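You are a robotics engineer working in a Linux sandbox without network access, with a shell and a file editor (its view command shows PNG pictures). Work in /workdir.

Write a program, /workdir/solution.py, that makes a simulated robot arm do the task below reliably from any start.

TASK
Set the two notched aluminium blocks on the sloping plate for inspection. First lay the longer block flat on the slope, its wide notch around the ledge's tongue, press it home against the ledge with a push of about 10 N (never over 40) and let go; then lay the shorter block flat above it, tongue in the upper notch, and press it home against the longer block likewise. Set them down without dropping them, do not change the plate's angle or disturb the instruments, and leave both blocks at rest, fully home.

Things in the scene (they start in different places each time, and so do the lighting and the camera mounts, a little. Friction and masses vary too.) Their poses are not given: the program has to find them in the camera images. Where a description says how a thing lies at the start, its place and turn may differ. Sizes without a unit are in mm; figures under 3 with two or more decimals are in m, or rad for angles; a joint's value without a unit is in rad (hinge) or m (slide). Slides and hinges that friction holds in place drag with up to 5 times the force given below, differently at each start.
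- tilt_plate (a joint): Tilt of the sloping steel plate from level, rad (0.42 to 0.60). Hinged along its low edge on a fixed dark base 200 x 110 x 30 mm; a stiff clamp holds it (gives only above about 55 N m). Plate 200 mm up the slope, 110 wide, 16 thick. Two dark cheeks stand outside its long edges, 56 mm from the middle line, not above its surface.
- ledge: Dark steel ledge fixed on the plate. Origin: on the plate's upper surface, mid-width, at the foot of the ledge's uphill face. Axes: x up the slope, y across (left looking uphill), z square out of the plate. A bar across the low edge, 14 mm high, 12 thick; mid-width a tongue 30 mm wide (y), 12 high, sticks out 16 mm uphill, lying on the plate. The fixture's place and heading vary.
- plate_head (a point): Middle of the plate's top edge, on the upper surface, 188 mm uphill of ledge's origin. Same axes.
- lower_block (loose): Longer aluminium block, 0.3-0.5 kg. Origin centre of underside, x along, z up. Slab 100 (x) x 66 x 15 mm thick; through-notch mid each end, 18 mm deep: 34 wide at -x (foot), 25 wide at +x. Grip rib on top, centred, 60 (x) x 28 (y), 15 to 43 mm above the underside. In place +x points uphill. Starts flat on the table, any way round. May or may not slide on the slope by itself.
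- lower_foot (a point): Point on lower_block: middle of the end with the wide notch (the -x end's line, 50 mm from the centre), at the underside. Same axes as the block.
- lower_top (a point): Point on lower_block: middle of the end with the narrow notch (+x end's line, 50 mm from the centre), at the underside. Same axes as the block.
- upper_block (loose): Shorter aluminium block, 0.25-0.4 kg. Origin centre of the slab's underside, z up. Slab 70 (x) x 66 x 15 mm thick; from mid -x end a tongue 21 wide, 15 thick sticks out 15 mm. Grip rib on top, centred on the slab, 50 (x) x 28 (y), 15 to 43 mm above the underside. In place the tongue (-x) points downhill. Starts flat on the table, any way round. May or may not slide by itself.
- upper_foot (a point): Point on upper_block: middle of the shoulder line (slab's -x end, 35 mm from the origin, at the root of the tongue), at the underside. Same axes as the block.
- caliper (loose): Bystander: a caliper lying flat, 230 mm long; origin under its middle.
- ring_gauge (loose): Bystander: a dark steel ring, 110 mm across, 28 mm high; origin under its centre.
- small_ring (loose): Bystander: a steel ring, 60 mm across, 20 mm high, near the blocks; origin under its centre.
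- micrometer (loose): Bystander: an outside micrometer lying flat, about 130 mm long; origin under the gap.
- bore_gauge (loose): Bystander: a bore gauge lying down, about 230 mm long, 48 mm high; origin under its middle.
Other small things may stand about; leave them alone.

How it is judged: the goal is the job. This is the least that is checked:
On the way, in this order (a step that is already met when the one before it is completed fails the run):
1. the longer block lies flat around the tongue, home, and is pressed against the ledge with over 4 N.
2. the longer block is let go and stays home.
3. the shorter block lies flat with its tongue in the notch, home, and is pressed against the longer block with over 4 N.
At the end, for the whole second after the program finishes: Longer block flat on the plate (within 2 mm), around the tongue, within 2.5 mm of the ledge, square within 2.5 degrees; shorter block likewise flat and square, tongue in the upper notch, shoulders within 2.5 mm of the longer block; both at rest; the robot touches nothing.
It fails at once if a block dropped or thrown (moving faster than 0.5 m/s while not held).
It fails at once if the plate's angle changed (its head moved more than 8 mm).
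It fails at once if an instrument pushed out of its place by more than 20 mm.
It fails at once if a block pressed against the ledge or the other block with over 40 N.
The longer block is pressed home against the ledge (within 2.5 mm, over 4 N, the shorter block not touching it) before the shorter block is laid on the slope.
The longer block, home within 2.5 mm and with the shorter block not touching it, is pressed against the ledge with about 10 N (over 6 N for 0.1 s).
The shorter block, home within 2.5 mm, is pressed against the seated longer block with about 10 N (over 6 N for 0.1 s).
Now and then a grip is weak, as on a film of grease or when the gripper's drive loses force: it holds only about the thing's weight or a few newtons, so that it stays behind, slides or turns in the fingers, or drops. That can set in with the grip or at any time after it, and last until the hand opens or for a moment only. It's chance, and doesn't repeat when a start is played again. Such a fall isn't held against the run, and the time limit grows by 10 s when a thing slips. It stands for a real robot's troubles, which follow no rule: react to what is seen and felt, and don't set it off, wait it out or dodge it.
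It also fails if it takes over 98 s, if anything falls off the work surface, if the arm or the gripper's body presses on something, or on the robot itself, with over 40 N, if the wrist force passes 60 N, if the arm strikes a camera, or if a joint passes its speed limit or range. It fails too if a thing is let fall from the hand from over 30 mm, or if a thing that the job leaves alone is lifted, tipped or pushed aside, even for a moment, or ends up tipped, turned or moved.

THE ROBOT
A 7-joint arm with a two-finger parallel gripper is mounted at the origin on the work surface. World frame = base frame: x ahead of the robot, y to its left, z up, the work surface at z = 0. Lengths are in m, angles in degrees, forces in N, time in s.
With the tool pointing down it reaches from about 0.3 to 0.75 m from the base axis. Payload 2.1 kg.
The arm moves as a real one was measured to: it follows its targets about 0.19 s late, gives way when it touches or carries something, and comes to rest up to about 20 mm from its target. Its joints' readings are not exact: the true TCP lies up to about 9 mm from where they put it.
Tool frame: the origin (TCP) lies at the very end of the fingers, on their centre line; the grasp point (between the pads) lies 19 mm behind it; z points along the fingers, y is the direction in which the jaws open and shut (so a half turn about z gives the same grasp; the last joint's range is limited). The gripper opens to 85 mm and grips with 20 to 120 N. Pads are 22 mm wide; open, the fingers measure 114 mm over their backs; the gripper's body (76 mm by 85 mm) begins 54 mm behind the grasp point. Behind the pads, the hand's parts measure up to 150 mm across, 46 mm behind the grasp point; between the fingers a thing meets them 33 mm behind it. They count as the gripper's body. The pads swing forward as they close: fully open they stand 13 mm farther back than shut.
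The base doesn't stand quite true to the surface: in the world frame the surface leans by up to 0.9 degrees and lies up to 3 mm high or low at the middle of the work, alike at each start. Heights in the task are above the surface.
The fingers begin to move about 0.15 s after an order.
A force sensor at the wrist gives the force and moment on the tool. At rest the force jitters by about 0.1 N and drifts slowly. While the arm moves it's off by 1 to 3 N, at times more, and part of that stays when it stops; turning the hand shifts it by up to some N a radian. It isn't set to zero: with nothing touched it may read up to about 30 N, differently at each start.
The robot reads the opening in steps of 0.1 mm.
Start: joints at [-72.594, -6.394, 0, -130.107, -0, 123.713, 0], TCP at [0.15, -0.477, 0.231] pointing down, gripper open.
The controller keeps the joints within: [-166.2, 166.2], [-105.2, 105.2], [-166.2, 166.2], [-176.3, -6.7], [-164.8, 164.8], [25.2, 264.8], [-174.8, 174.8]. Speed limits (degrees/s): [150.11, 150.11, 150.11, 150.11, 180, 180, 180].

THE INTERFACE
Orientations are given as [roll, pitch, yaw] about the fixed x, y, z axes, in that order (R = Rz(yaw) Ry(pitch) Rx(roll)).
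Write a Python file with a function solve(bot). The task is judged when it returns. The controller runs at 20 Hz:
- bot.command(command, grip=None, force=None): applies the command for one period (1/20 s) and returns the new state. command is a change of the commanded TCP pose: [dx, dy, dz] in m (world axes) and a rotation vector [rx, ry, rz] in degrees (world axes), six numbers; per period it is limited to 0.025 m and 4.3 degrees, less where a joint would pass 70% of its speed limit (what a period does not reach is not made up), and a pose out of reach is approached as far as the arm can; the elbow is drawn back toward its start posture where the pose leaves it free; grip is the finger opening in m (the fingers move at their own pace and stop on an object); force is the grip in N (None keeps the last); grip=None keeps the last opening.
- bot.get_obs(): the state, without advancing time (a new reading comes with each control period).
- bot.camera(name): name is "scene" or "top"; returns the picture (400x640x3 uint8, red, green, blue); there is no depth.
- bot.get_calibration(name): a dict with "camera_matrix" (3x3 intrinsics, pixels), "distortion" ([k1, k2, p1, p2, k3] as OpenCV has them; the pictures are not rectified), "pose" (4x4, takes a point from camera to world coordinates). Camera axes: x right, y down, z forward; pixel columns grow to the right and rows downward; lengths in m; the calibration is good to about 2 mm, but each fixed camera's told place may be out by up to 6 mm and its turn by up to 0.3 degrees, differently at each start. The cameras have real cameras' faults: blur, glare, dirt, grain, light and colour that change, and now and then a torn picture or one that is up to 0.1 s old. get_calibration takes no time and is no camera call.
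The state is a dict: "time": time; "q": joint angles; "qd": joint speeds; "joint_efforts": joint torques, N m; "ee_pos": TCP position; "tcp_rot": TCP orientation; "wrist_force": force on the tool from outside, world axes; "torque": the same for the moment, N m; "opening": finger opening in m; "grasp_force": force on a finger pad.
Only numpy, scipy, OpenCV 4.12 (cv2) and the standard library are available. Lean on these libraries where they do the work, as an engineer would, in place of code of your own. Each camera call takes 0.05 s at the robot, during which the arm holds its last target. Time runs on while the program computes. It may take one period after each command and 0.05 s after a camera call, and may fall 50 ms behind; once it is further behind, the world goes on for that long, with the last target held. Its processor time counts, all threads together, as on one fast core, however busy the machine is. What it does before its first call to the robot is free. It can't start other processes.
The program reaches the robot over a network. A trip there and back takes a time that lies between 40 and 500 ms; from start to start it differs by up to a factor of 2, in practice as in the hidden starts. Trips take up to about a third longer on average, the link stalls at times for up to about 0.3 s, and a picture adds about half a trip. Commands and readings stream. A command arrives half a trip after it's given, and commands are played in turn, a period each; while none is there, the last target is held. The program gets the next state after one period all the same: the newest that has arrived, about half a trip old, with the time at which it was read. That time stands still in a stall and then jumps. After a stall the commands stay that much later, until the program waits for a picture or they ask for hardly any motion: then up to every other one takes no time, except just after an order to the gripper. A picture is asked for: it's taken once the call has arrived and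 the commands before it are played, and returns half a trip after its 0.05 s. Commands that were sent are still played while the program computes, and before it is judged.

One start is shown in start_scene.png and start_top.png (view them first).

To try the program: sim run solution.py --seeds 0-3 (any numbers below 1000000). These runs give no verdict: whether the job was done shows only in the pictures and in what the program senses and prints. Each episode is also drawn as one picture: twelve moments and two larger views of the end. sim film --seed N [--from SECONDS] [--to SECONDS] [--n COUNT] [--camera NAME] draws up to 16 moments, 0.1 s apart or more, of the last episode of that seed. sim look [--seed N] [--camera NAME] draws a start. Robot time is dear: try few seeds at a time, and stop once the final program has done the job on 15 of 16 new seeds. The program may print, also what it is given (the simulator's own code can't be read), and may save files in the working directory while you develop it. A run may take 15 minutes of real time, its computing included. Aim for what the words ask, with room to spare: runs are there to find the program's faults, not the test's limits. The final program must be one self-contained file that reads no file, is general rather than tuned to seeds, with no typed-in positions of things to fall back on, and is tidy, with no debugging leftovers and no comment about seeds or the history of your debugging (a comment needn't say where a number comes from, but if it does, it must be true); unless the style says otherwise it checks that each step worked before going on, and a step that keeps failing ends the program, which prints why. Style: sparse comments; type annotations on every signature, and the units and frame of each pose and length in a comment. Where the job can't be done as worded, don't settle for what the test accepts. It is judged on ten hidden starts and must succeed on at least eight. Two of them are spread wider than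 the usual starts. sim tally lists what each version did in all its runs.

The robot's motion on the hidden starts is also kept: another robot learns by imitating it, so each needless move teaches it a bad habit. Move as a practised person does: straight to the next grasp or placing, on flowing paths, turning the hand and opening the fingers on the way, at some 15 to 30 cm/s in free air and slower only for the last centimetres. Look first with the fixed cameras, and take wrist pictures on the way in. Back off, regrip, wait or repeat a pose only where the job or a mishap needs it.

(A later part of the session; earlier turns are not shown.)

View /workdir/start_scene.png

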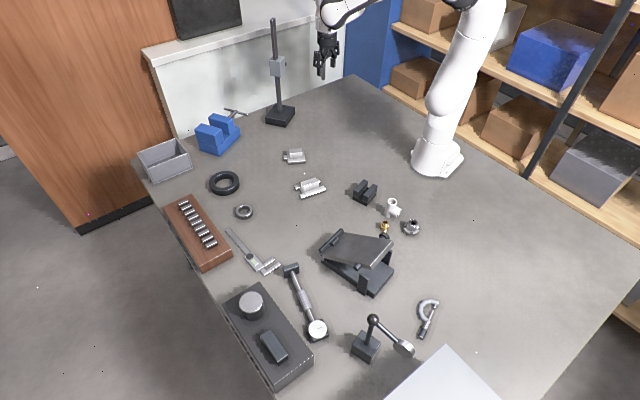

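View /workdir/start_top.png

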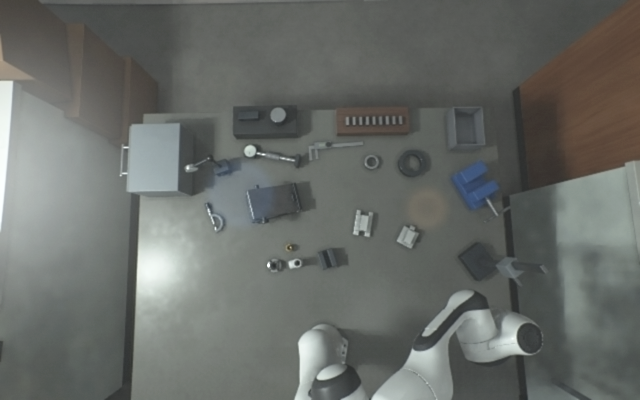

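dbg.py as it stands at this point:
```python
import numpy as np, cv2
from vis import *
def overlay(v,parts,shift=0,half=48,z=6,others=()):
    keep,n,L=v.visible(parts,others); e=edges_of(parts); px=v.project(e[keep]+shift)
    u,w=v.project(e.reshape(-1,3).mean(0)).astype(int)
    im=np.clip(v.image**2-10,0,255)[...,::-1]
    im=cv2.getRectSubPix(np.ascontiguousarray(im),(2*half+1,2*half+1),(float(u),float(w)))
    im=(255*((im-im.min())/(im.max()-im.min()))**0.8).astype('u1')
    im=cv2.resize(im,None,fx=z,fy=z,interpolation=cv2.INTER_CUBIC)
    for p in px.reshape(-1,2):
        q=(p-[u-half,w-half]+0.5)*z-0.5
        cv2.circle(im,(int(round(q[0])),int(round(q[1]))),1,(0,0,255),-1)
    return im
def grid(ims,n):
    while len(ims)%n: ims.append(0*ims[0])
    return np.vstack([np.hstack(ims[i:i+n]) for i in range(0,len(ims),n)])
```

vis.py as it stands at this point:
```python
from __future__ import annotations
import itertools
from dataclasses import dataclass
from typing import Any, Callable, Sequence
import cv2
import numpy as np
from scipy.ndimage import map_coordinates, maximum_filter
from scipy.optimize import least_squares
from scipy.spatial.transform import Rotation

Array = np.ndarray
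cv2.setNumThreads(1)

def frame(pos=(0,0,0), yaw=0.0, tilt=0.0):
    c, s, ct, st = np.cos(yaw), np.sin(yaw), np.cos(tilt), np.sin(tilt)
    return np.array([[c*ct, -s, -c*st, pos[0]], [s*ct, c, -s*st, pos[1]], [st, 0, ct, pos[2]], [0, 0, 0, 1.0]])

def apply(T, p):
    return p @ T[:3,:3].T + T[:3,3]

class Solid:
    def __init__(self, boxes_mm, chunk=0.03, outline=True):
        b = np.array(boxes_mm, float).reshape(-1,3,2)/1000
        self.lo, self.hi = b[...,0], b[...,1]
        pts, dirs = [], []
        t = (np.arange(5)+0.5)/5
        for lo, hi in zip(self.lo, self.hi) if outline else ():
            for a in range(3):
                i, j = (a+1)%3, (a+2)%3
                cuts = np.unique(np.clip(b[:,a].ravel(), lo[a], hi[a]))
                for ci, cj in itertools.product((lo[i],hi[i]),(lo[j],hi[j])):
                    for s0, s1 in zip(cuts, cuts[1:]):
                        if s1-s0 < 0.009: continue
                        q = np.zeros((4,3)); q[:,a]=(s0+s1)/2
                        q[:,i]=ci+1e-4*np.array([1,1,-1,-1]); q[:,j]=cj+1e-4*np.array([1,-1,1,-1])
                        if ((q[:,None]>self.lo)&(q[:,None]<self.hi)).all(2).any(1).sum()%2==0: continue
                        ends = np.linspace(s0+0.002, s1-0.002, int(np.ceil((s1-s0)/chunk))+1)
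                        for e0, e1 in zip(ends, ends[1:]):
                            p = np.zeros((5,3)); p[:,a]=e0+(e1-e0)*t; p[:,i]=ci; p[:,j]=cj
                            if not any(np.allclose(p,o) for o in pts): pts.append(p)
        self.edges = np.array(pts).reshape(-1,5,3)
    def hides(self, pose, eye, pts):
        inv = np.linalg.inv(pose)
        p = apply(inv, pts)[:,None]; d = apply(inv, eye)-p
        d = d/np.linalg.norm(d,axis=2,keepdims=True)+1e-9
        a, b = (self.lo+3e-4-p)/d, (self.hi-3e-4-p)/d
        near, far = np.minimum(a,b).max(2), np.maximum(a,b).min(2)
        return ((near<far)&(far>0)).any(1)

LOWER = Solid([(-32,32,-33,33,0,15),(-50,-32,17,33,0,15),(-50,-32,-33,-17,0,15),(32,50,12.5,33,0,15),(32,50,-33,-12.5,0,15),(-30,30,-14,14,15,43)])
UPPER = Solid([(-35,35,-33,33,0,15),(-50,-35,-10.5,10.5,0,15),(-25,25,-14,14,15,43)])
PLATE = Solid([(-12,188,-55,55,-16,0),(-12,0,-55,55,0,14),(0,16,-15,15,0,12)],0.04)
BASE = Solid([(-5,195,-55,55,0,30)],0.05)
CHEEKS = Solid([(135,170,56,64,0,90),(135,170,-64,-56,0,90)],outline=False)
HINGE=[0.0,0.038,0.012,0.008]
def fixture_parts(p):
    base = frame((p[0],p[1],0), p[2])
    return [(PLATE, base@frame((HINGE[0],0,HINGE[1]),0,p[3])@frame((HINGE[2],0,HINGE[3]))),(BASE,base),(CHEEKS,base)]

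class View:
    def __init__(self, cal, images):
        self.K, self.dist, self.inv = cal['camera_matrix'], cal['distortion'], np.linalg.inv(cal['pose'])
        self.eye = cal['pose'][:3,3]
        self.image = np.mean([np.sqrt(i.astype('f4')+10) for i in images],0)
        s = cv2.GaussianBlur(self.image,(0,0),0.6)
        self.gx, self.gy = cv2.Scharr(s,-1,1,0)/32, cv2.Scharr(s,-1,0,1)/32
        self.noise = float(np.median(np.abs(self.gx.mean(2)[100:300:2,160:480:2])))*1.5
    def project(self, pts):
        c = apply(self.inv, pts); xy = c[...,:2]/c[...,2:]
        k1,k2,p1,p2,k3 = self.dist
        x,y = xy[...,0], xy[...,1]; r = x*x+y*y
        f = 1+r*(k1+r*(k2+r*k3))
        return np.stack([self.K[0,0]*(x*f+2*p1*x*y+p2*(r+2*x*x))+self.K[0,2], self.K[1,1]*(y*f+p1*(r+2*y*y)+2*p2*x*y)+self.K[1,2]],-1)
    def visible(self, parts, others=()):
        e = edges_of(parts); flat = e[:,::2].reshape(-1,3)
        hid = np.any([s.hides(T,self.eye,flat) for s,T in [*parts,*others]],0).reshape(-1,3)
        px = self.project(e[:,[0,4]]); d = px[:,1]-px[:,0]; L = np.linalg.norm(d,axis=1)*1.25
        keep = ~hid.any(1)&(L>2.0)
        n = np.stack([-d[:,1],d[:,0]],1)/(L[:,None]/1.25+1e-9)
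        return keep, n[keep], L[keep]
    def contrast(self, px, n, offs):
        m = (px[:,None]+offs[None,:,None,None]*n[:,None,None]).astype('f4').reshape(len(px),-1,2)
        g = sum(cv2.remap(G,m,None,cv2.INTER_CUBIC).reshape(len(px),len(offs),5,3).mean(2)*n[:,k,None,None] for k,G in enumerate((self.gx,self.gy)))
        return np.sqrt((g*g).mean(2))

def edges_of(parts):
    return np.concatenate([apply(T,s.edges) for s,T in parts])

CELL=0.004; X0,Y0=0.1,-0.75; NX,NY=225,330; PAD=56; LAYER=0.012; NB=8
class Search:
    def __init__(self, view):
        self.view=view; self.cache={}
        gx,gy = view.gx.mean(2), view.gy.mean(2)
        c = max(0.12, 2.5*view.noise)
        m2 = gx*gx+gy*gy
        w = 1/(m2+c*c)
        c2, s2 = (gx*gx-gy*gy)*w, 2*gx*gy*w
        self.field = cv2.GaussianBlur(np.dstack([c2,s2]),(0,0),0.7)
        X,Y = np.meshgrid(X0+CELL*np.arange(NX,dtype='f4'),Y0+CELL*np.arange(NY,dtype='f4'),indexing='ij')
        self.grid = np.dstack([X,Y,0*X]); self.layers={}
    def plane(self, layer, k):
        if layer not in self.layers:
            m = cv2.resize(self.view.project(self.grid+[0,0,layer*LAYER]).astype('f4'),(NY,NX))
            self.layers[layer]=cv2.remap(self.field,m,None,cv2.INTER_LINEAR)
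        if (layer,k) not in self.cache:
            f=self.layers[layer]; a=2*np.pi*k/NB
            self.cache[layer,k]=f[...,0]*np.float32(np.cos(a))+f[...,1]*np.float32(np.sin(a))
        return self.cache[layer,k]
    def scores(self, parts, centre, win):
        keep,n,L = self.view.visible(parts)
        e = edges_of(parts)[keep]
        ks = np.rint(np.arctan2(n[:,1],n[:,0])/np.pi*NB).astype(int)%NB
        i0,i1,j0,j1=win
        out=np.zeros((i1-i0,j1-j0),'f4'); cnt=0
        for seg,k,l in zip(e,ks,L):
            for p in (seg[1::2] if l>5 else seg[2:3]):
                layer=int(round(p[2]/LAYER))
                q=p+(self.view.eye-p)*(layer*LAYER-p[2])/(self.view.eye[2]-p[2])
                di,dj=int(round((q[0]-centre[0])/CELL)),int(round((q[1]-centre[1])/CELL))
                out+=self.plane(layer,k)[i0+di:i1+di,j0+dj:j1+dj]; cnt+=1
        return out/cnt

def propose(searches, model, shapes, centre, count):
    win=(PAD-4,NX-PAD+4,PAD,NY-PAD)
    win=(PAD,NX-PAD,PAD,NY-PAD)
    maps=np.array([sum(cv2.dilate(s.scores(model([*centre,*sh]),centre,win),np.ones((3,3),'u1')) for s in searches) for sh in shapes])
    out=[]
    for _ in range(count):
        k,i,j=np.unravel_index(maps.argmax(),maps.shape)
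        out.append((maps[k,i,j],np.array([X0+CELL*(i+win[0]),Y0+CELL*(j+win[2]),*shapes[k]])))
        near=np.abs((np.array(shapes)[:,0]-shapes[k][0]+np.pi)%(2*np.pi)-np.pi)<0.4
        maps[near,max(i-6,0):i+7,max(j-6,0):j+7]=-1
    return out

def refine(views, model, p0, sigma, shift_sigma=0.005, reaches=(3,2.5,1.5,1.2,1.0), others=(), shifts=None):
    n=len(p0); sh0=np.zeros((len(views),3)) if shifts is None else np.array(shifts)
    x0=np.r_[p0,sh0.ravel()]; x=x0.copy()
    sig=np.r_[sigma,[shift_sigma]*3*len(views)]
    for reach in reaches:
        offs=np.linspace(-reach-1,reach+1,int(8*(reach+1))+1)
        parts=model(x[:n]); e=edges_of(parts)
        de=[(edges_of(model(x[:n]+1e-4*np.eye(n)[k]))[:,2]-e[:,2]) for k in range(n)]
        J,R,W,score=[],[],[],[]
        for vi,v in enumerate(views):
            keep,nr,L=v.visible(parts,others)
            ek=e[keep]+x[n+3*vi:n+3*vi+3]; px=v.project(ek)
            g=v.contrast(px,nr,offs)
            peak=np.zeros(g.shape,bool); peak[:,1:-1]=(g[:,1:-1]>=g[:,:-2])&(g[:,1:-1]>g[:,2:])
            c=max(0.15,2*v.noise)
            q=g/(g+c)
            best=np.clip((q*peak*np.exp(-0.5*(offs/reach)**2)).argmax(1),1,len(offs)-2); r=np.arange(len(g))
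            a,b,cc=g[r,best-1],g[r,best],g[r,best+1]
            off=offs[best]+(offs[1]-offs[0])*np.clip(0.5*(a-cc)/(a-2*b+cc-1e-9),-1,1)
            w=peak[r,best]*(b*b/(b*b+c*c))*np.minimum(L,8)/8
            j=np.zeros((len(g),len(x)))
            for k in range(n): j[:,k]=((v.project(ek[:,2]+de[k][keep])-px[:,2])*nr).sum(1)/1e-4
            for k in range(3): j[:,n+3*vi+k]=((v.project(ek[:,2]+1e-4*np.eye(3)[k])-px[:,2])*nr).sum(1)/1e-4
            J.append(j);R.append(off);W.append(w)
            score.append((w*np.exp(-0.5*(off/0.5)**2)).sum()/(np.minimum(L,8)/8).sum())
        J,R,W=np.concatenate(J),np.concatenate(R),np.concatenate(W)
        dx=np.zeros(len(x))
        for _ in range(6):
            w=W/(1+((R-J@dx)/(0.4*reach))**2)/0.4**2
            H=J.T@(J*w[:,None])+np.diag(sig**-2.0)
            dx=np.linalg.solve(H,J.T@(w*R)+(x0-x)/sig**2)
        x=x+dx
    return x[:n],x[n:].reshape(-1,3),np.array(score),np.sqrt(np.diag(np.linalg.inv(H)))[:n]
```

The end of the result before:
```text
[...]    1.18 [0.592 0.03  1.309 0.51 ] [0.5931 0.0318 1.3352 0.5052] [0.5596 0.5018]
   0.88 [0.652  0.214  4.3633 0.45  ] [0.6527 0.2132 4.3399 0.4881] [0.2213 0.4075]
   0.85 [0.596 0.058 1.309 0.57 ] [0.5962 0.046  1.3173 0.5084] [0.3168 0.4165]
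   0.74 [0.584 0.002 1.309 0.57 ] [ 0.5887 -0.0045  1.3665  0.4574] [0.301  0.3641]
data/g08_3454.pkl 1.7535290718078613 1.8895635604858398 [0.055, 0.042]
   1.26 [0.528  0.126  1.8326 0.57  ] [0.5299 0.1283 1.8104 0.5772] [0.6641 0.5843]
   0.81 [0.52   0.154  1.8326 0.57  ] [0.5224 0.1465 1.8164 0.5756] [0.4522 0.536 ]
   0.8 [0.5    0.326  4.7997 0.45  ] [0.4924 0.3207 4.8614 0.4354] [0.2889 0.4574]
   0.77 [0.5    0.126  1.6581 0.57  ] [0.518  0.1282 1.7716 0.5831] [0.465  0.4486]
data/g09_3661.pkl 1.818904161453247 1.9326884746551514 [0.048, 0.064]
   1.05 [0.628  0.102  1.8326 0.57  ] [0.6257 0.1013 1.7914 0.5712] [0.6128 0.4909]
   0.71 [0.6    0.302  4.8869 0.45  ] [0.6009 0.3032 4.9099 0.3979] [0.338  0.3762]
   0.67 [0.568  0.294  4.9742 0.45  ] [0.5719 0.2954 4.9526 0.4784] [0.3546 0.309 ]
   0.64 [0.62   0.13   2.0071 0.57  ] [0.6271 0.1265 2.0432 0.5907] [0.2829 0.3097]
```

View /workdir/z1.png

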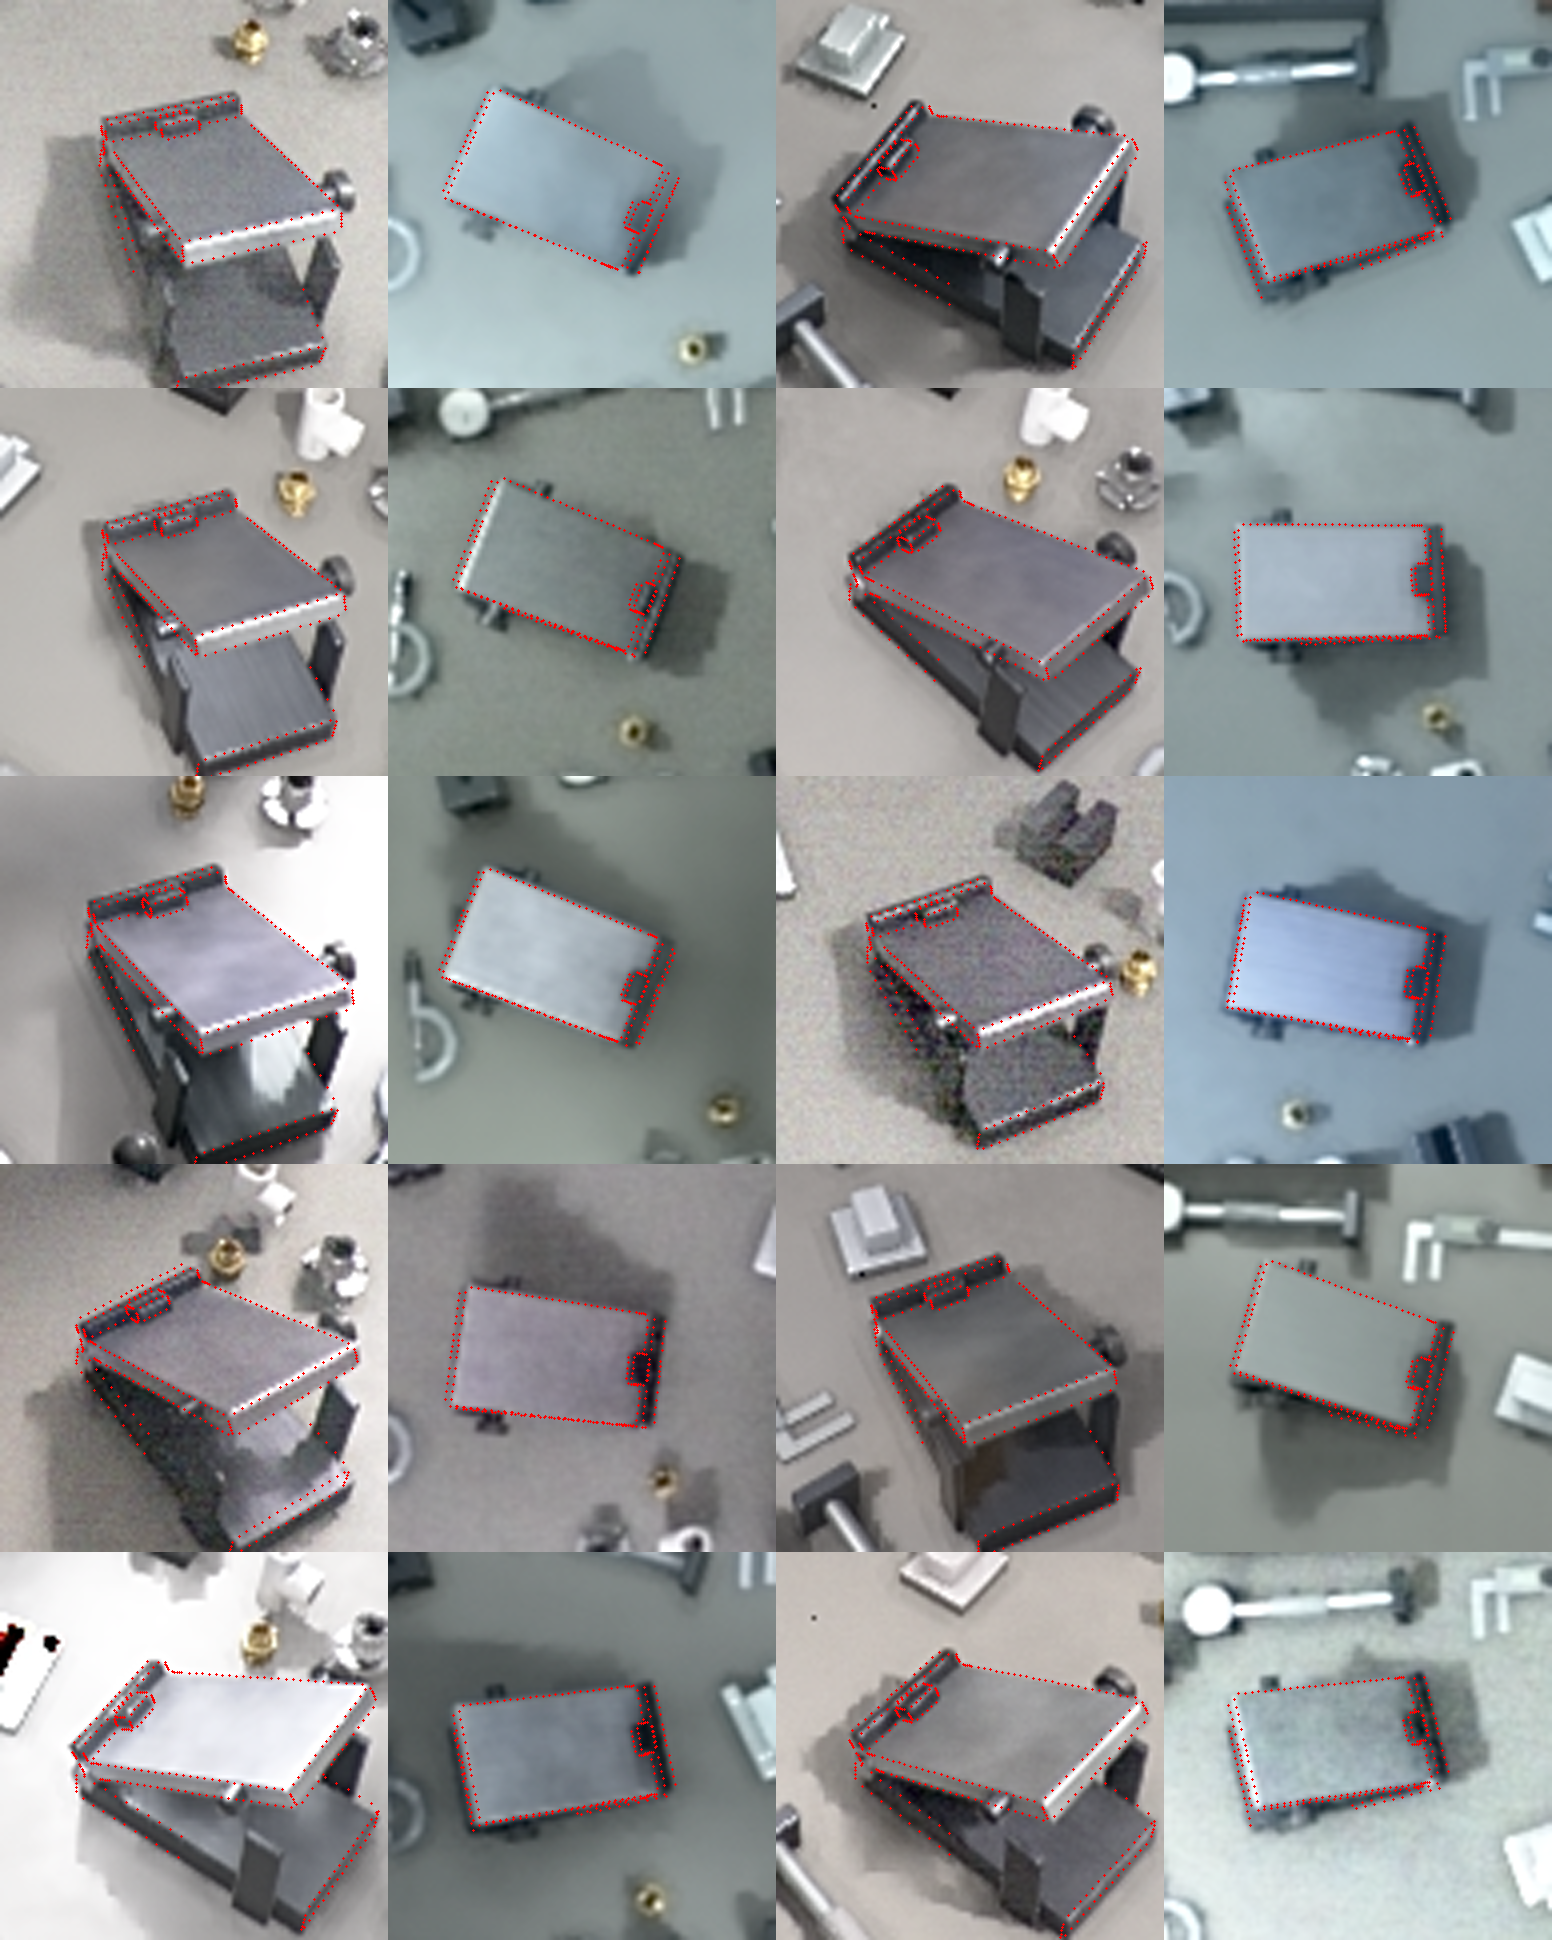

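```bash
cd /workdir; cat > t2.py <<'E'
from dbg import *
import vis,pickle,glob,time
from scipy.optimize import minimize
np.set_printoptions(precision=4,suppress=True,linewidth=200)
D=[pickle.load(open(f,'rb')) for f in sorted(glob.glob('data/g*'))]
VV=[[View(d[n+'_cal'],d[n]) for n in('scene','top')] for d in D]
res=pickle.load(open('fix.pkl','rb'))
def mk(g):
    hz,px,pz,x0,x1,z0,z1,w,c0,c1,cy,cz=g
    B=Solid([(x0,x1,-w,w,z0,z1)],0.055); C=Solid([(c0,c1,56,cy,z0,cz),(c0,c1,-cy,-56,z0,cz)],0.05)
    def m(p):
        base=frame((p[0],p[1],0),p[2])
        return [(PLATE,base@frame((0,0,hz/1e3),0,p[3])@frame((px/1e3,0,pz/1e3))),(B,base),(C,base)]
    return m
def ev(g,full=False):
    m=mk(g); r=[refine(V,m,q[0],[.02,.02,.1,.06],reaches=(2.5,1.5,1.0),shifts=None) for V,q in zip(VV,res)]
    return r if full else sum(q[2][0]+0.3*q[2][1] for q in r)/10
g=np.array([38,12,8,-5,195,0,20,55,135,170,64,80.])
best=ev(g);print(best)
for it,step in enumerate((4,4,3,2,2,1)):
    for k in range(len(g)):
        if k==5: continue
        c=[]
        for s in(-2,-1,1,2):
            h=g.copy();h[k]+=s*step
            if h[10]<58: continue
            c.append((ev(h),h))
        v,h=max(c,key=lambda a:a[0])
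        if v>best:best,g=v,h
    res=ev(g,True);best=ev(g)
    print(best,g,flush=True)
m=mk(g)
for q in res: print(q[0],q[1].ravel(),q[2])
cv2.imwrite('z1.png',grid([overlay(V[0],m(b[0]),b[1][0],z=5,half=54) for V,b in zip(VV,res)][:9],3))
E
time OMP_NUM_THREADS=1 python3 t2.py
```

View /workdir/z1.png

```text
0.72466088051053
0.7616236908478783 [ 42.  12.   8.  -1. 195.   0.  28.  55. 143. 170.  64.  80.]
0.7622072403292173 [ 42.  12.   8.   3. 195.   0.  28.  55. 143. 170.  64.  80.]
0.7607545182702659 [ 42.  12.   8.   0. 195.   0.  28.  55. 143. 170.  64.  83.]
0.766901701532366 [ 40.  12.   8.   0. 195.   0.  28.  55. 143. 170.  64.  79.]
0.7677045545465545 [ 40.  12.   8.   2. 195.   0.  28.  55. 145. 170.  64.  79.]
0.7653984494279846 [ 40.  12.   8.   1. 195.   0.  28.  55. 145. 170.  64.  79.]
[0.4969 0.1767 1.1684 0.5769] [-0.0044  0.0003  0.0064  0.0044 -0.0003 -0.0017] [0.5505 0.5198]
[0.642  0.0526 1.9254 0.5013] [ 0.0033 -0.003  -0.003  -0.0033  0.003  -0.006 ] [0.6023 0.5283]
[0.5003 0.1153 1.2436 0.5578] [-0.0052  0.0017 -0.0032  0.0052 -0.0017 -0.0014] [0.6415 0.5088]
[0.5077 0.1317 1.6448 0.4369] [-0.0004  0.0019 -0.0007  0.0004 -0.0019 -0.0041] [0.6689 0.5735]
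[0.4814 0.2093 1.2354 0.5343] [-0.0018 -0.0017  0.0037  0.0018  0.0017 -0.0001] [0.6142 0.7281]
[ 0.4965 -0.001   1.4057  0.4276] [ 0.0008 -0.0008  0.0041 -0.0008  0.0008 -0.0037] [0.5583 0.5408]
[0.4809 0.1458 1.4675 0.6234] [ 0.0042  0.001   0.0007 -0.0042 -0.001   0.0024] [0.5711 0.6022]
[0.5933 0.0303 1.3447 0.4936] [-0.0034  0.0028  0.0026  0.0034 -0.0028 -0.0025] [0.5465 0.516 ]
[0.5293 0.129  1.8018 0.5782] [ 0.0023  0.002  -0.0003 -0.0023 -0.002  -0.0021] [0.6752 0.5344]
[0.6256 0.1008 1.794  0.5664] [-0.0051  0.0005 -0.0041  0.0051 -0.0005 -0.0009] [0.5828 0.5157]

real	1m6.880s
user	1m0.537s
sys	0m5.269s
```

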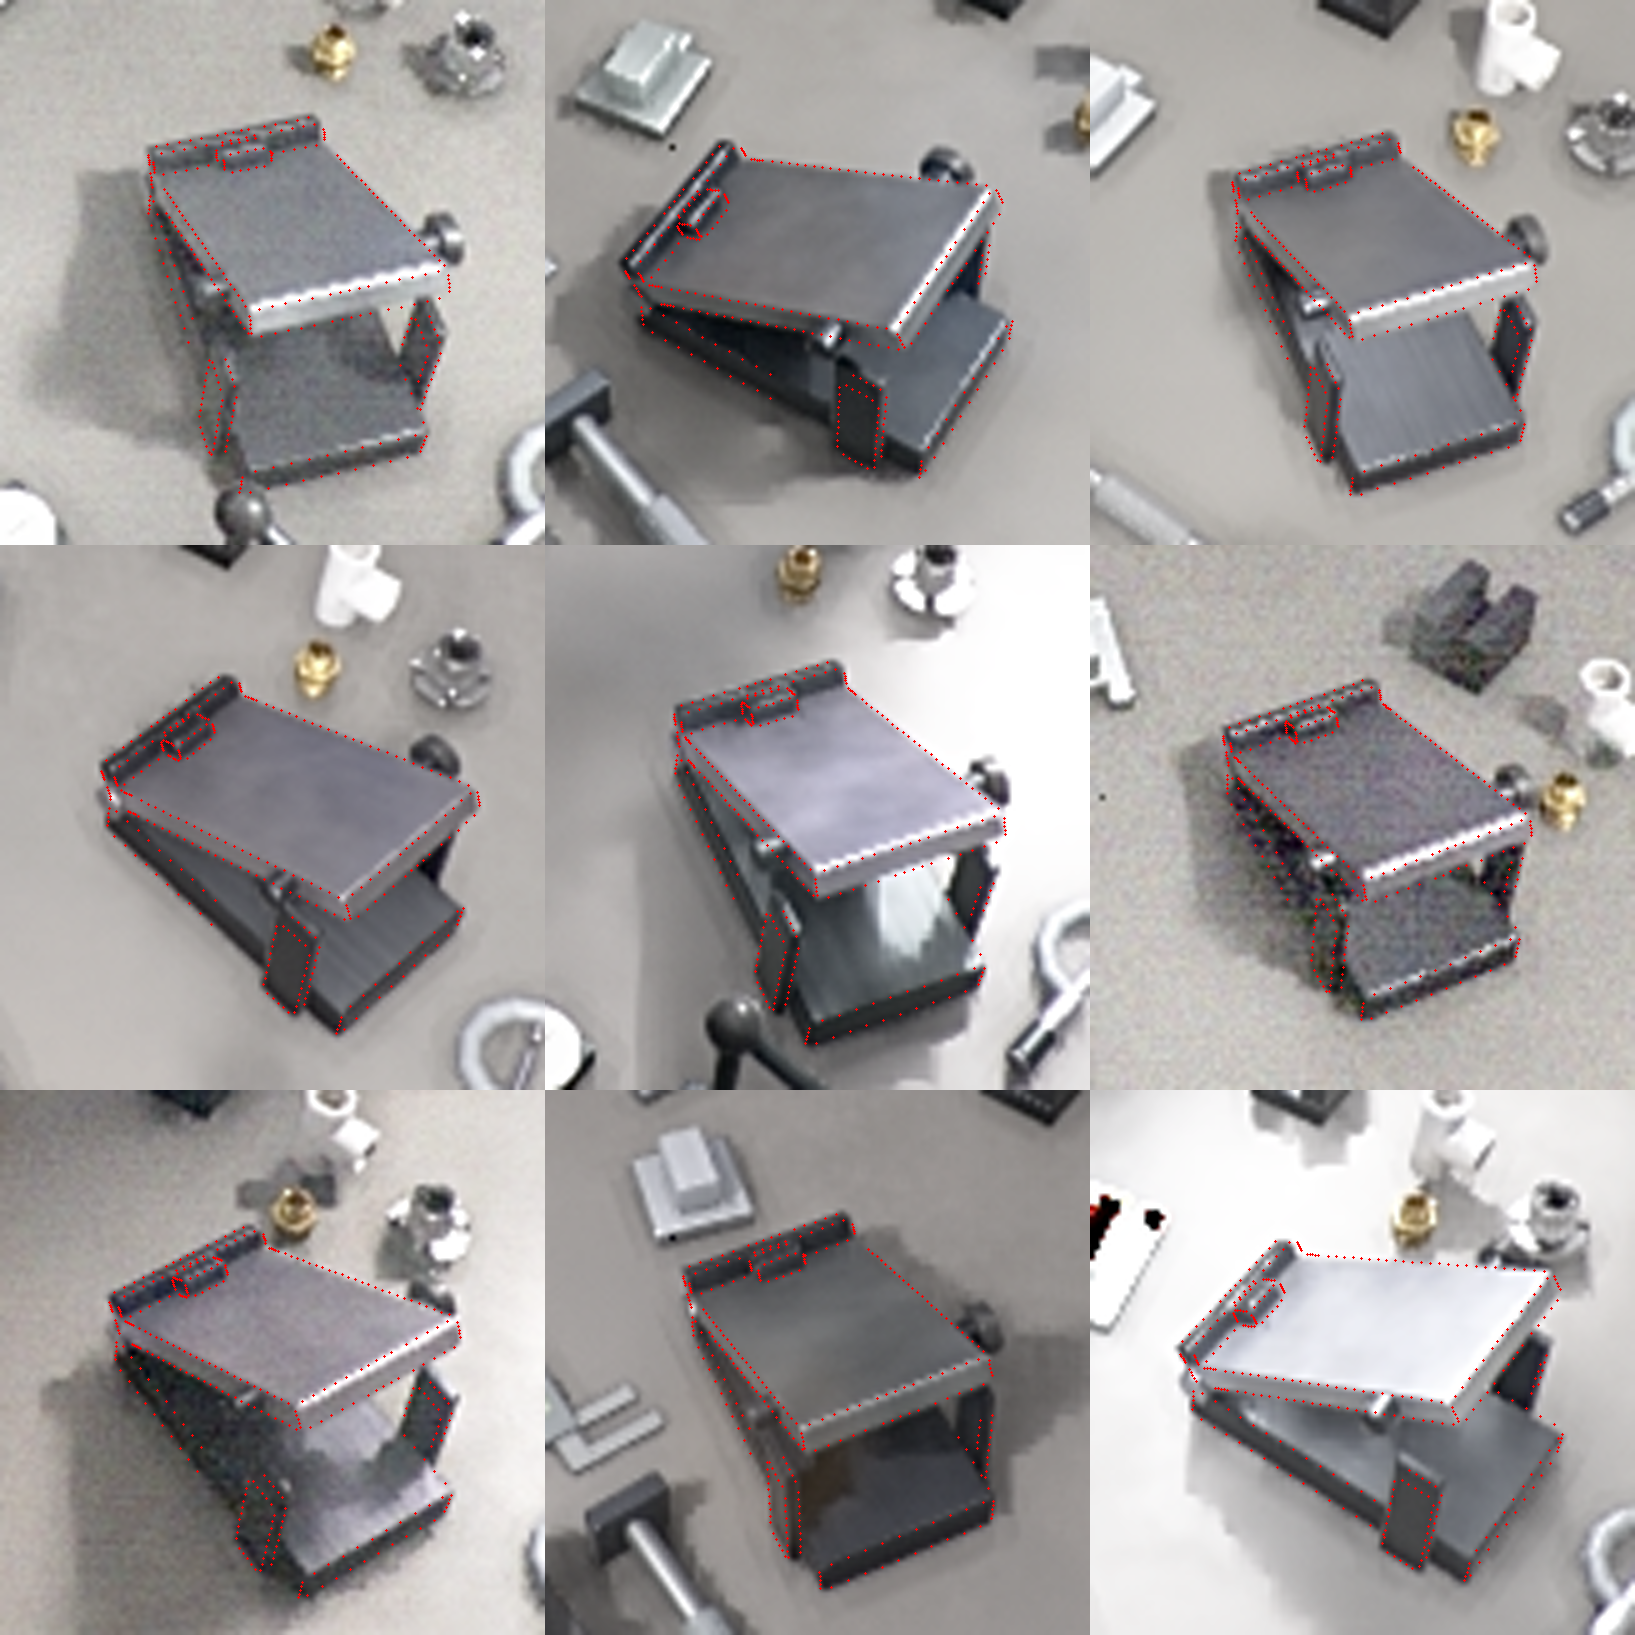

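```bash
cd /workdir; python3 - <<'E'
s=open('vis.py').read()
s=s.replace("BASE = Solid([(-5,195,-55,55,0,30)],0.05)","BASE = Solid([(-1,196,-55,55,0,29)],0.055)").replace("CHEEKS = Solid([(135,170,56,64,0,90),(135,170,-64,-56,0,90)],outline=False)","CHEEKS = Solid([(142,170,56,64,0,85),(142,170,-64,-56,0,85)],outline=False)").replace("HINGE=[0.0,0.038,","HINGE=[0.0,0.040,")
open('vis.py','w').write(s)
E
cat > t3.py <<'E'
from dbg import *
import pickle,glob,time
np.set_printoptions(precision=4,suppress=True,linewidth=200)
ims=[];res=[]
for f in sorted(glob.glob('data/g*')):
    d=pickle.load(open(f,'rb')); 
    V=[View(d[n+'_cal'],d[n]) for n in('scene','top')]; S=[Search(v) for v in V]
    rr=[]
    for B in (LOWER,UPPER):
        t=time.time()
        m=lambda p:[(B,frame((p[0],p[1],0),p[2]))]
        c=propose(S,m,[(a,) for a in np.radians(np.arange(0,360,10))],(0.53,-0.15),5)
        t1=time.time()-t
        r=[refine(V,m,p,[.02,.02,.2],reaches=(2,1.5,1,1)) for s,p in c]
        print(f,t1,time.time()-t)
        for (s,p),q in zip(c,r): print('  ',round(s,2),p,q[0],q[2])
        b=max(r,key=lambda q:q[2].sum()); rr.append(b)
        ims+=[overlay(v,m(b[0]),s,z=5,half=22) for v,s in zip(V,b[1])]
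    res.append(rr)
pickle.dump(res,open('blk.pkl','wb'))
cv2.imwrite('z1.png',grid(ims,8))
E
OMP_NUM_THREADS=1 python3 t3.py
```

View /workdir/z1.png

```text
data/g00.pkl 0.310260534286499 0.4241209030151367
   1.19 [ 0.528  -0.074   0.1745] [ 0.5289 -0.0699  0.1658] [0.6169 0.8058]
   1.14 [ 0.528  -0.074   3.3161] [ 0.5287 -0.0698  3.3114] [0.5576 0.7243]
   0.74 [ 0.6    -0.366   1.2217] [ 0.5994 -0.3638  1.1936] [0.5225 0.4985]
   0.7 [ 0.6    -0.366   4.3633] [ 0.5997 -0.3637  4.3222] [0.5266 0.4565]
   0.63 [ 0.72   -0.374   6.1087] [ 0.7196 -0.3735  6.0977] [0.3525 0.3224]
data/g00.pkl 0.17365074157714844 0.2736663818359375
   1.2 [ 0.6    -0.366   4.3633] [ 0.5992 -0.3642  4.3391] [0.7842 0.7063]
   1.14 [ 0.6    -0.366   1.2217] [ 0.5993 -0.3639  1.1973] [0.7533 0.6308]
   0.99 [ 0.528  -0.074   0.1745] [ 0.5272 -0.0705  0.2205] [0.5194 0.5941]
   0.97 [ 0.532  -0.074   3.3161] [ 0.5339 -0.0694  3.2819] [0.5503 0.6432]
   0.79 [ 0.724 -0.378  0.   ] [ 0.7267 -0.3746  0.0334] [0.3742 0.3912]
data/g01_2003.pkl 0.19594264030456543 0.27694058418273926
   1.16 [ 0.536  -0.242   6.1087] [ 0.5365 -0.2407  6.0657] [0.5381 0.6811]
   1.11 [ 0.536  -0.242   2.9671] [ 0.536  -0.2405  2.9236] [0.5068 0.6008]
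   0.69 [0.572  0.21   0.3491] [0.5705 0.2128 0.3686] [0.3229 0.2723]
   0.68 [ 0.584  -0.078   3.4907] [ 0.582  -0.0794  3.5757] [0.5073 0.5436]
   0.67 [0.576  0.214  3.4907] [0.5708 0.2137 3.5048] [0.2736 0.2895]
data/g01_2003.pkl 0.11515116691589355 0.1943972110748291
   1.19 [ 0.584  -0.082   0.3491] [ 0.5854 -0.0782  0.4354] [0.7224 0.7433]
   0.95 [ 0.54   -0.246   2.9671] [ 0.5413 -0.2414  2.9117] [0.5149 0.598 ]
   0.94 [ 0.536  -0.242   6.1087] [ 0.539  -0.241   6.1479] [0.5181 0.532 ]
   0.93 [ 0.584  -0.078   3.6652] [ 0.5854 -0.0779  3.5969] [0.6147 0.6418]
   0.91 [ 0.332  -0.022   0.3491] [ 0.3358 -0.026   0.2652] [0.4424 0.562 ]
data/g02_2210.pkl 0.24318575859069824 0.3375105857849121
   1.19 [ 0.564  -0.19    0.3491] [ 0.564  -0.1852  0.2614] [0.7928 0.535 ]
   1.15 [ 0.564  -0.19    3.4907] [ 0.5641 -0.1852  3.407 ] [0.7292 0.4992]
   0.78 [ 0.564  -0.042   3.4907] [ 0.5642 -0.0444  3.424 ] [0.6673 0.5889]
   0.76 [ 0.564  -0.042   0.3491] [ 0.5619 -0.0384  0.2849] [0.603  0.3612]
   0.7 [0.692  0.31   1.5708] [0.693  0.3096 1.5397] [0.2901 0.2826]
data/g02_2210.pkl 0.15445494651794434 0.2525010108947754
   1.32 [ 0.568  -0.042   0.3491] [ 0.569  -0.0432  0.2812] [0.8561 0.7581]
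   1.03 [ 0.568  -0.042   3.4907] [ 0.5687 -0.0432  3.424 ] [0.7568 0.6853]
   0.98 [ 0.564  -0.19    0.3491] [ 0.562  -0.1861  0.2288] [0.6217 0.4849]
   0.96 [ 0.564  -0.194   3.4907] [ 0.5627 -0.1981  3.4478] [0.4051 0.6181]
   0.88 [ 0.332  -0.014   0.3491] [ 0.3284 -0.019   0.2251] [0.4835 0.5647]
data/g03_2417.pkl 0.26012730598449707 0.36687731742858887
   1.18 [ 0.544  -0.058   4.0143] [ 0.5449 -0.0612  4.0032] [0.5869 0.7501]
   1.08 [ 0.544  -0.058   0.8727] [ 0.545  -0.0612  0.8576] [0.5315 0.656 ]
   0.67 [ 0.696  -0.33    6.1087] [ 0.6986 -0.3315  6.1064] [0.4625 0.3431]
   0.67 [ 0.696  -0.33    2.9671] [ 0.6986 -0.3315  2.9635] [0.4611 0.336 ]
   0.65 [ 0.46   -0.366   5.0615] [ 0.4577 -0.3673  4.9653] [0.3684 0.5225]
data/g03_2417.pkl 0.1434469223022461 0.22678279876708984
   1.16 [ 0.54   -0.062   0.8727] [ 0.5443 -0.062   0.8597] [0.5123 0.5137]
   1.12 [ 0.464  -0.37    1.9199] [ 0.4622 -0.3698  1.8671] [0.5303 0.728 ]
   0.92 [ 0.54   -0.062   4.0143] [ 0.5478 -0.058   4.0306] [0.4775 0.5196]
   0.91 [ 0.456  -0.374   5.0615] [ 0.4574 -0.3706  5.0213] [0.4056 0.6195]
   0.91 [ 0.328  -0.022   0.3491] [ 0.3267 -0.0219  0.3066] [0.4215 0.4967]
data/g04_2625.pkl 0.2287156581878662 0.3197500705718994
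   1.13 [ 0.54   -0.026   0.5236] [ 0.541  -0.0217  0.6038] [0.5689 0.7514]
   1.11 [ 0.54   -0.026   3.6652] [ 0.5411 -0.022   3.7441] [0.5449 0.6504]
   0.7 [ 0.332  -0.018   3.4907] [ 0.3316 -0.0145  3.4569] [0.4152 0.5706]
   0.69 [ 0.732  -0.35    6.1087] [ 0.735  -0.3485  6.0681] [0.4265 0.2824]
   0.68 [ 0.332  -0.018   0.3491] [ 0.3317 -0.0152  0.2987] [0.4211 0.5438]
data/g04_2625.pkl 0.14500737190246582 0.24759197235107422
   1.19 [ 0.484  -0.206   4.1888] [ 0.4879 -0.2038  4.205 ] [0.7844 0.7594]
   1.11 [ 0.484  -0.206   1.0472] [ 0.4881 -0.2035  1.0636] [0.7821 0.6309]
   1.01 [ 0.544  -0.022   0.6981] [ 0.5417 -0.0219  0.6075] [0.4632 0.5368]
   0.95 [ 0.524  -0.034   3.6652] [ 0.5273 -0.0311  3.7068] [0.4682 0.6064]
   0.94 [ 0.324  -0.018   0.3491] [ 0.3275 -0.016   0.3079] [0.3977 0.5666]
data/g05_2832.pkl 0.21560192108154297 0.2950010299682617
   1.27 [ 0.572  -0.17    4.3633] [ 0.5714 -0.1694  4.3442] [0.7255 0.7215]
   1.21 [ 0.572  -0.17    1.2217] [ 0.5717 -0.1695  1.1903] [0.6994 0.6343]
   0.85 [ 0.648  -0.274   4.0143] [ 0.6522 -0.272   4.0208] [0.4293 0.4963]
   0.8 [ 0.648  -0.274   0.8727] [ 0.6516 -0.2724  0.8353] [0.4725 0.4587]
   0.75 [ 0.58   -0.142   1.2217] [ 0.5805 -0.1453  1.2   ] [0.4113 0.4034]
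data/g05_2832.pkl 0.12570953369140625 0.2075943946838379
   1.31 [ 0.652  -0.274   0.8727] [ 0.6512 -0.2734  0.8456] [0.7018 0.6401]
   1.12 [ 0.572  -0.17    1.2217] [ 0.5703 -0.1726  1.1847] [0.6144 0.6088]
   0.97 [ 0.652  -0.274   4.0143] [ 0.651  -0.2735  3.9858] [0.6337 0.5564]
   0.95 [ 0.572  -0.17    4.3633] [ 0.5701 -0.1733  4.3075] [0.5362 0.5544]
   0.95 [ 0.58   -0.142   1.2217] [ 0.5792 -0.1481  1.2322] [0.451  0.4921]
data/g06_3039.pkl 0.2741103172302246 0.38721680641174316
   1.03 [ 0.56   -0.398   3.8397] [ 0.5602 -0.3999  3.9201] [0.5481 0.7548]
   1.02 [ 0.56   -0.398   0.6981] [ 0.5602 -0.4     0.785 ] [0.5647 0.6603]
   0.79 [0.616  0.002  5.9341] [0.615  0.0014 5.9412] [0.5356 0.541 ]
   0.79 [ 0.616  -0.002   2.7925] [0.6188 0.     2.7974] [0.5084 0.5033]
   0.63 [ 0.324  -0.002   0.3491] [0.3238 0.0019 0.3244] [0.3448 0.4589]
data/g06_3039.pkl 0.14118218421936035 0.2288057804107666
   1.25 [0.612  0.002  2.7925] [0.6122 0.0023 2.824 ] [0.6636 0.7931]
   1.06 [0.612  0.002  5.9341] [0.6121 0.0024 5.9584] [0.581  0.6663]
   0.94 [ 0.572  -0.39    0.8727] [ 0.5678 -0.3936  0.8061] [0.5172 0.5884]
   0.83 [ 0.56   -0.402   4.0143] [ 0.5599 -0.4024  3.9418] [0.4422 0.6641]
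   0.74 [0.328  0.002  0.3491] [0.3287 0.004  0.3397] [0.3671 0.5027]
data/g07_3247.pkl 0.2300577163696289 0.31537652015686035
   1.43 [ 0.512  -0.202   3.1416] [ 0.512  -0.2011  3.1409] [0.6863 0.7696]
   1.41 [ 0.512 -0.202  0.   ] [ 0.5121 -0.201  -0.004 ] [0.6445 0.6854]
   0.84 [ 0.584  -0.078   4.3633] [ 0.5866 -0.0756  4.3899] [0.3293 0.5708]
   0.82 [ 0.572  -0.078   1.2217] [ 0.5772 -0.0765  1.1808] [0.5165 0.4147]
   0.67 [ 0.484  -0.202   3.1416] [ 0.4846 -0.2015  3.1344] [0.4462 0.534 ]
data/g07_3247.pkl 0.12142682075500488 0.2123856544494629
   1.37 [ 0.584  -0.078   1.2217] [ 0.5823 -0.0783  1.2276] [0.7643 0.7253]
   1.03 [ 0.512 -0.202  0.   ] [ 0.5135 -0.2021  0.0038] [0.4865 0.5706]
   1.02 [ 0.512  -0.202   3.1416] [ 0.51   -0.2016  3.2065] [0.4474 0.5752]
   0.99 [ 0.584  -0.078   4.3633] [ 0.5822 -0.0786  4.3663] [0.654  0.6303]
   0.9 [ 0.484  -0.202   3.1416] [ 0.4875 -0.202   3.0635] [0.5272 0.4946]
data/g08_3454.pkl 0.22379755973815918 0.3085310459136963
   1.2 [0.556  0.01   3.6652] [0.5564 0.0096 3.6255] [0.468  0.8221]
   1.18 [0.556  0.01   0.5236] [0.5563 0.0096 0.4841] [0.4621 0.7171]
   0.67 [0.732  0.11   4.0143] [0.7309 0.1056 4.0355] [0.3937 0.3638]
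   0.66 [ 0.704 -0.358  0.   ] [ 0.7062 -0.3539 -0.0433] [0.3602 0.2496]
   0.66 [ 0.328  -0.002   3.4907] [ 0.326  -0.0007  3.4549] [0.3979 0.4826]
data/g08_3454.pkl 0.11958503723144531 0.19623804092407227
   1.07 [0.556  0.01   0.5236] [0.5579 0.0107 0.4936] [0.4183 0.6474]
   1.02 [ 0.464  -0.306   4.5379] [ 0.4619 -0.3092  4.6052] [0.4091 0.7922]
   0.99 [0.56   0.01   3.6652] [0.558  0.0105 3.6531] [0.3811 0.6299]
   0.96 [ 0.46   -0.31    1.3963] [ 0.4615 -0.3094  1.4584] [0.3249 0.7141]
   0.85 [ 0.336  -0.002   0.1745] [0.3347 0.0014 0.2927] [0.4023 0.2809]
data/g09_3661.pkl 0.22439193725585938 0.30645084381103516
   1.21 [ 0.572  -0.314   3.4907] [ 0.5729 -0.3152  3.5086] [0.7852 0.6714]
   1.2 [ 0.572  -0.314   0.3491] [ 0.5728 -0.3152  0.3706] [0.7433 0.6455]
   0.71 [ 0.488  -0.006   3.4907] [ 0.4917 -0.0077  3.4946] [0.4581 0.3542]
   0.67 [ 0.488  -0.006   0.3491] [ 0.4918 -0.0078  0.3604] [0.4016 0.3268]
   0.65 [0.584  0.266  0.1745] [0.587  0.2662 0.1514] [0.2745 0.3045]
data/g09_3661.pkl 0.12136077880859375 0.2059006690979004
   1.22 [ 0.492  -0.014   0.3491] [ 0.4929 -0.0141  0.3165] [0.6945 0.5683]
   0.98 [ 0.572  -0.314   0.3491] [ 0.5702 -0.3167  0.344 ] [0.5563 0.5152]
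   0.97 [ 0.572  -0.314   3.4907] [ 0.5757 -0.3136  3.502 ] [0.5221 0.5133]
   0.92 [ 0.492  -0.014   3.4907] [ 0.4928 -0.0143  3.4538] [0.6154 0.4536]
   0.82 [ 0.336  -0.026   0.3491] [ 0.3337 -0.0249  0.3051] [0.5094 0.6037]
```

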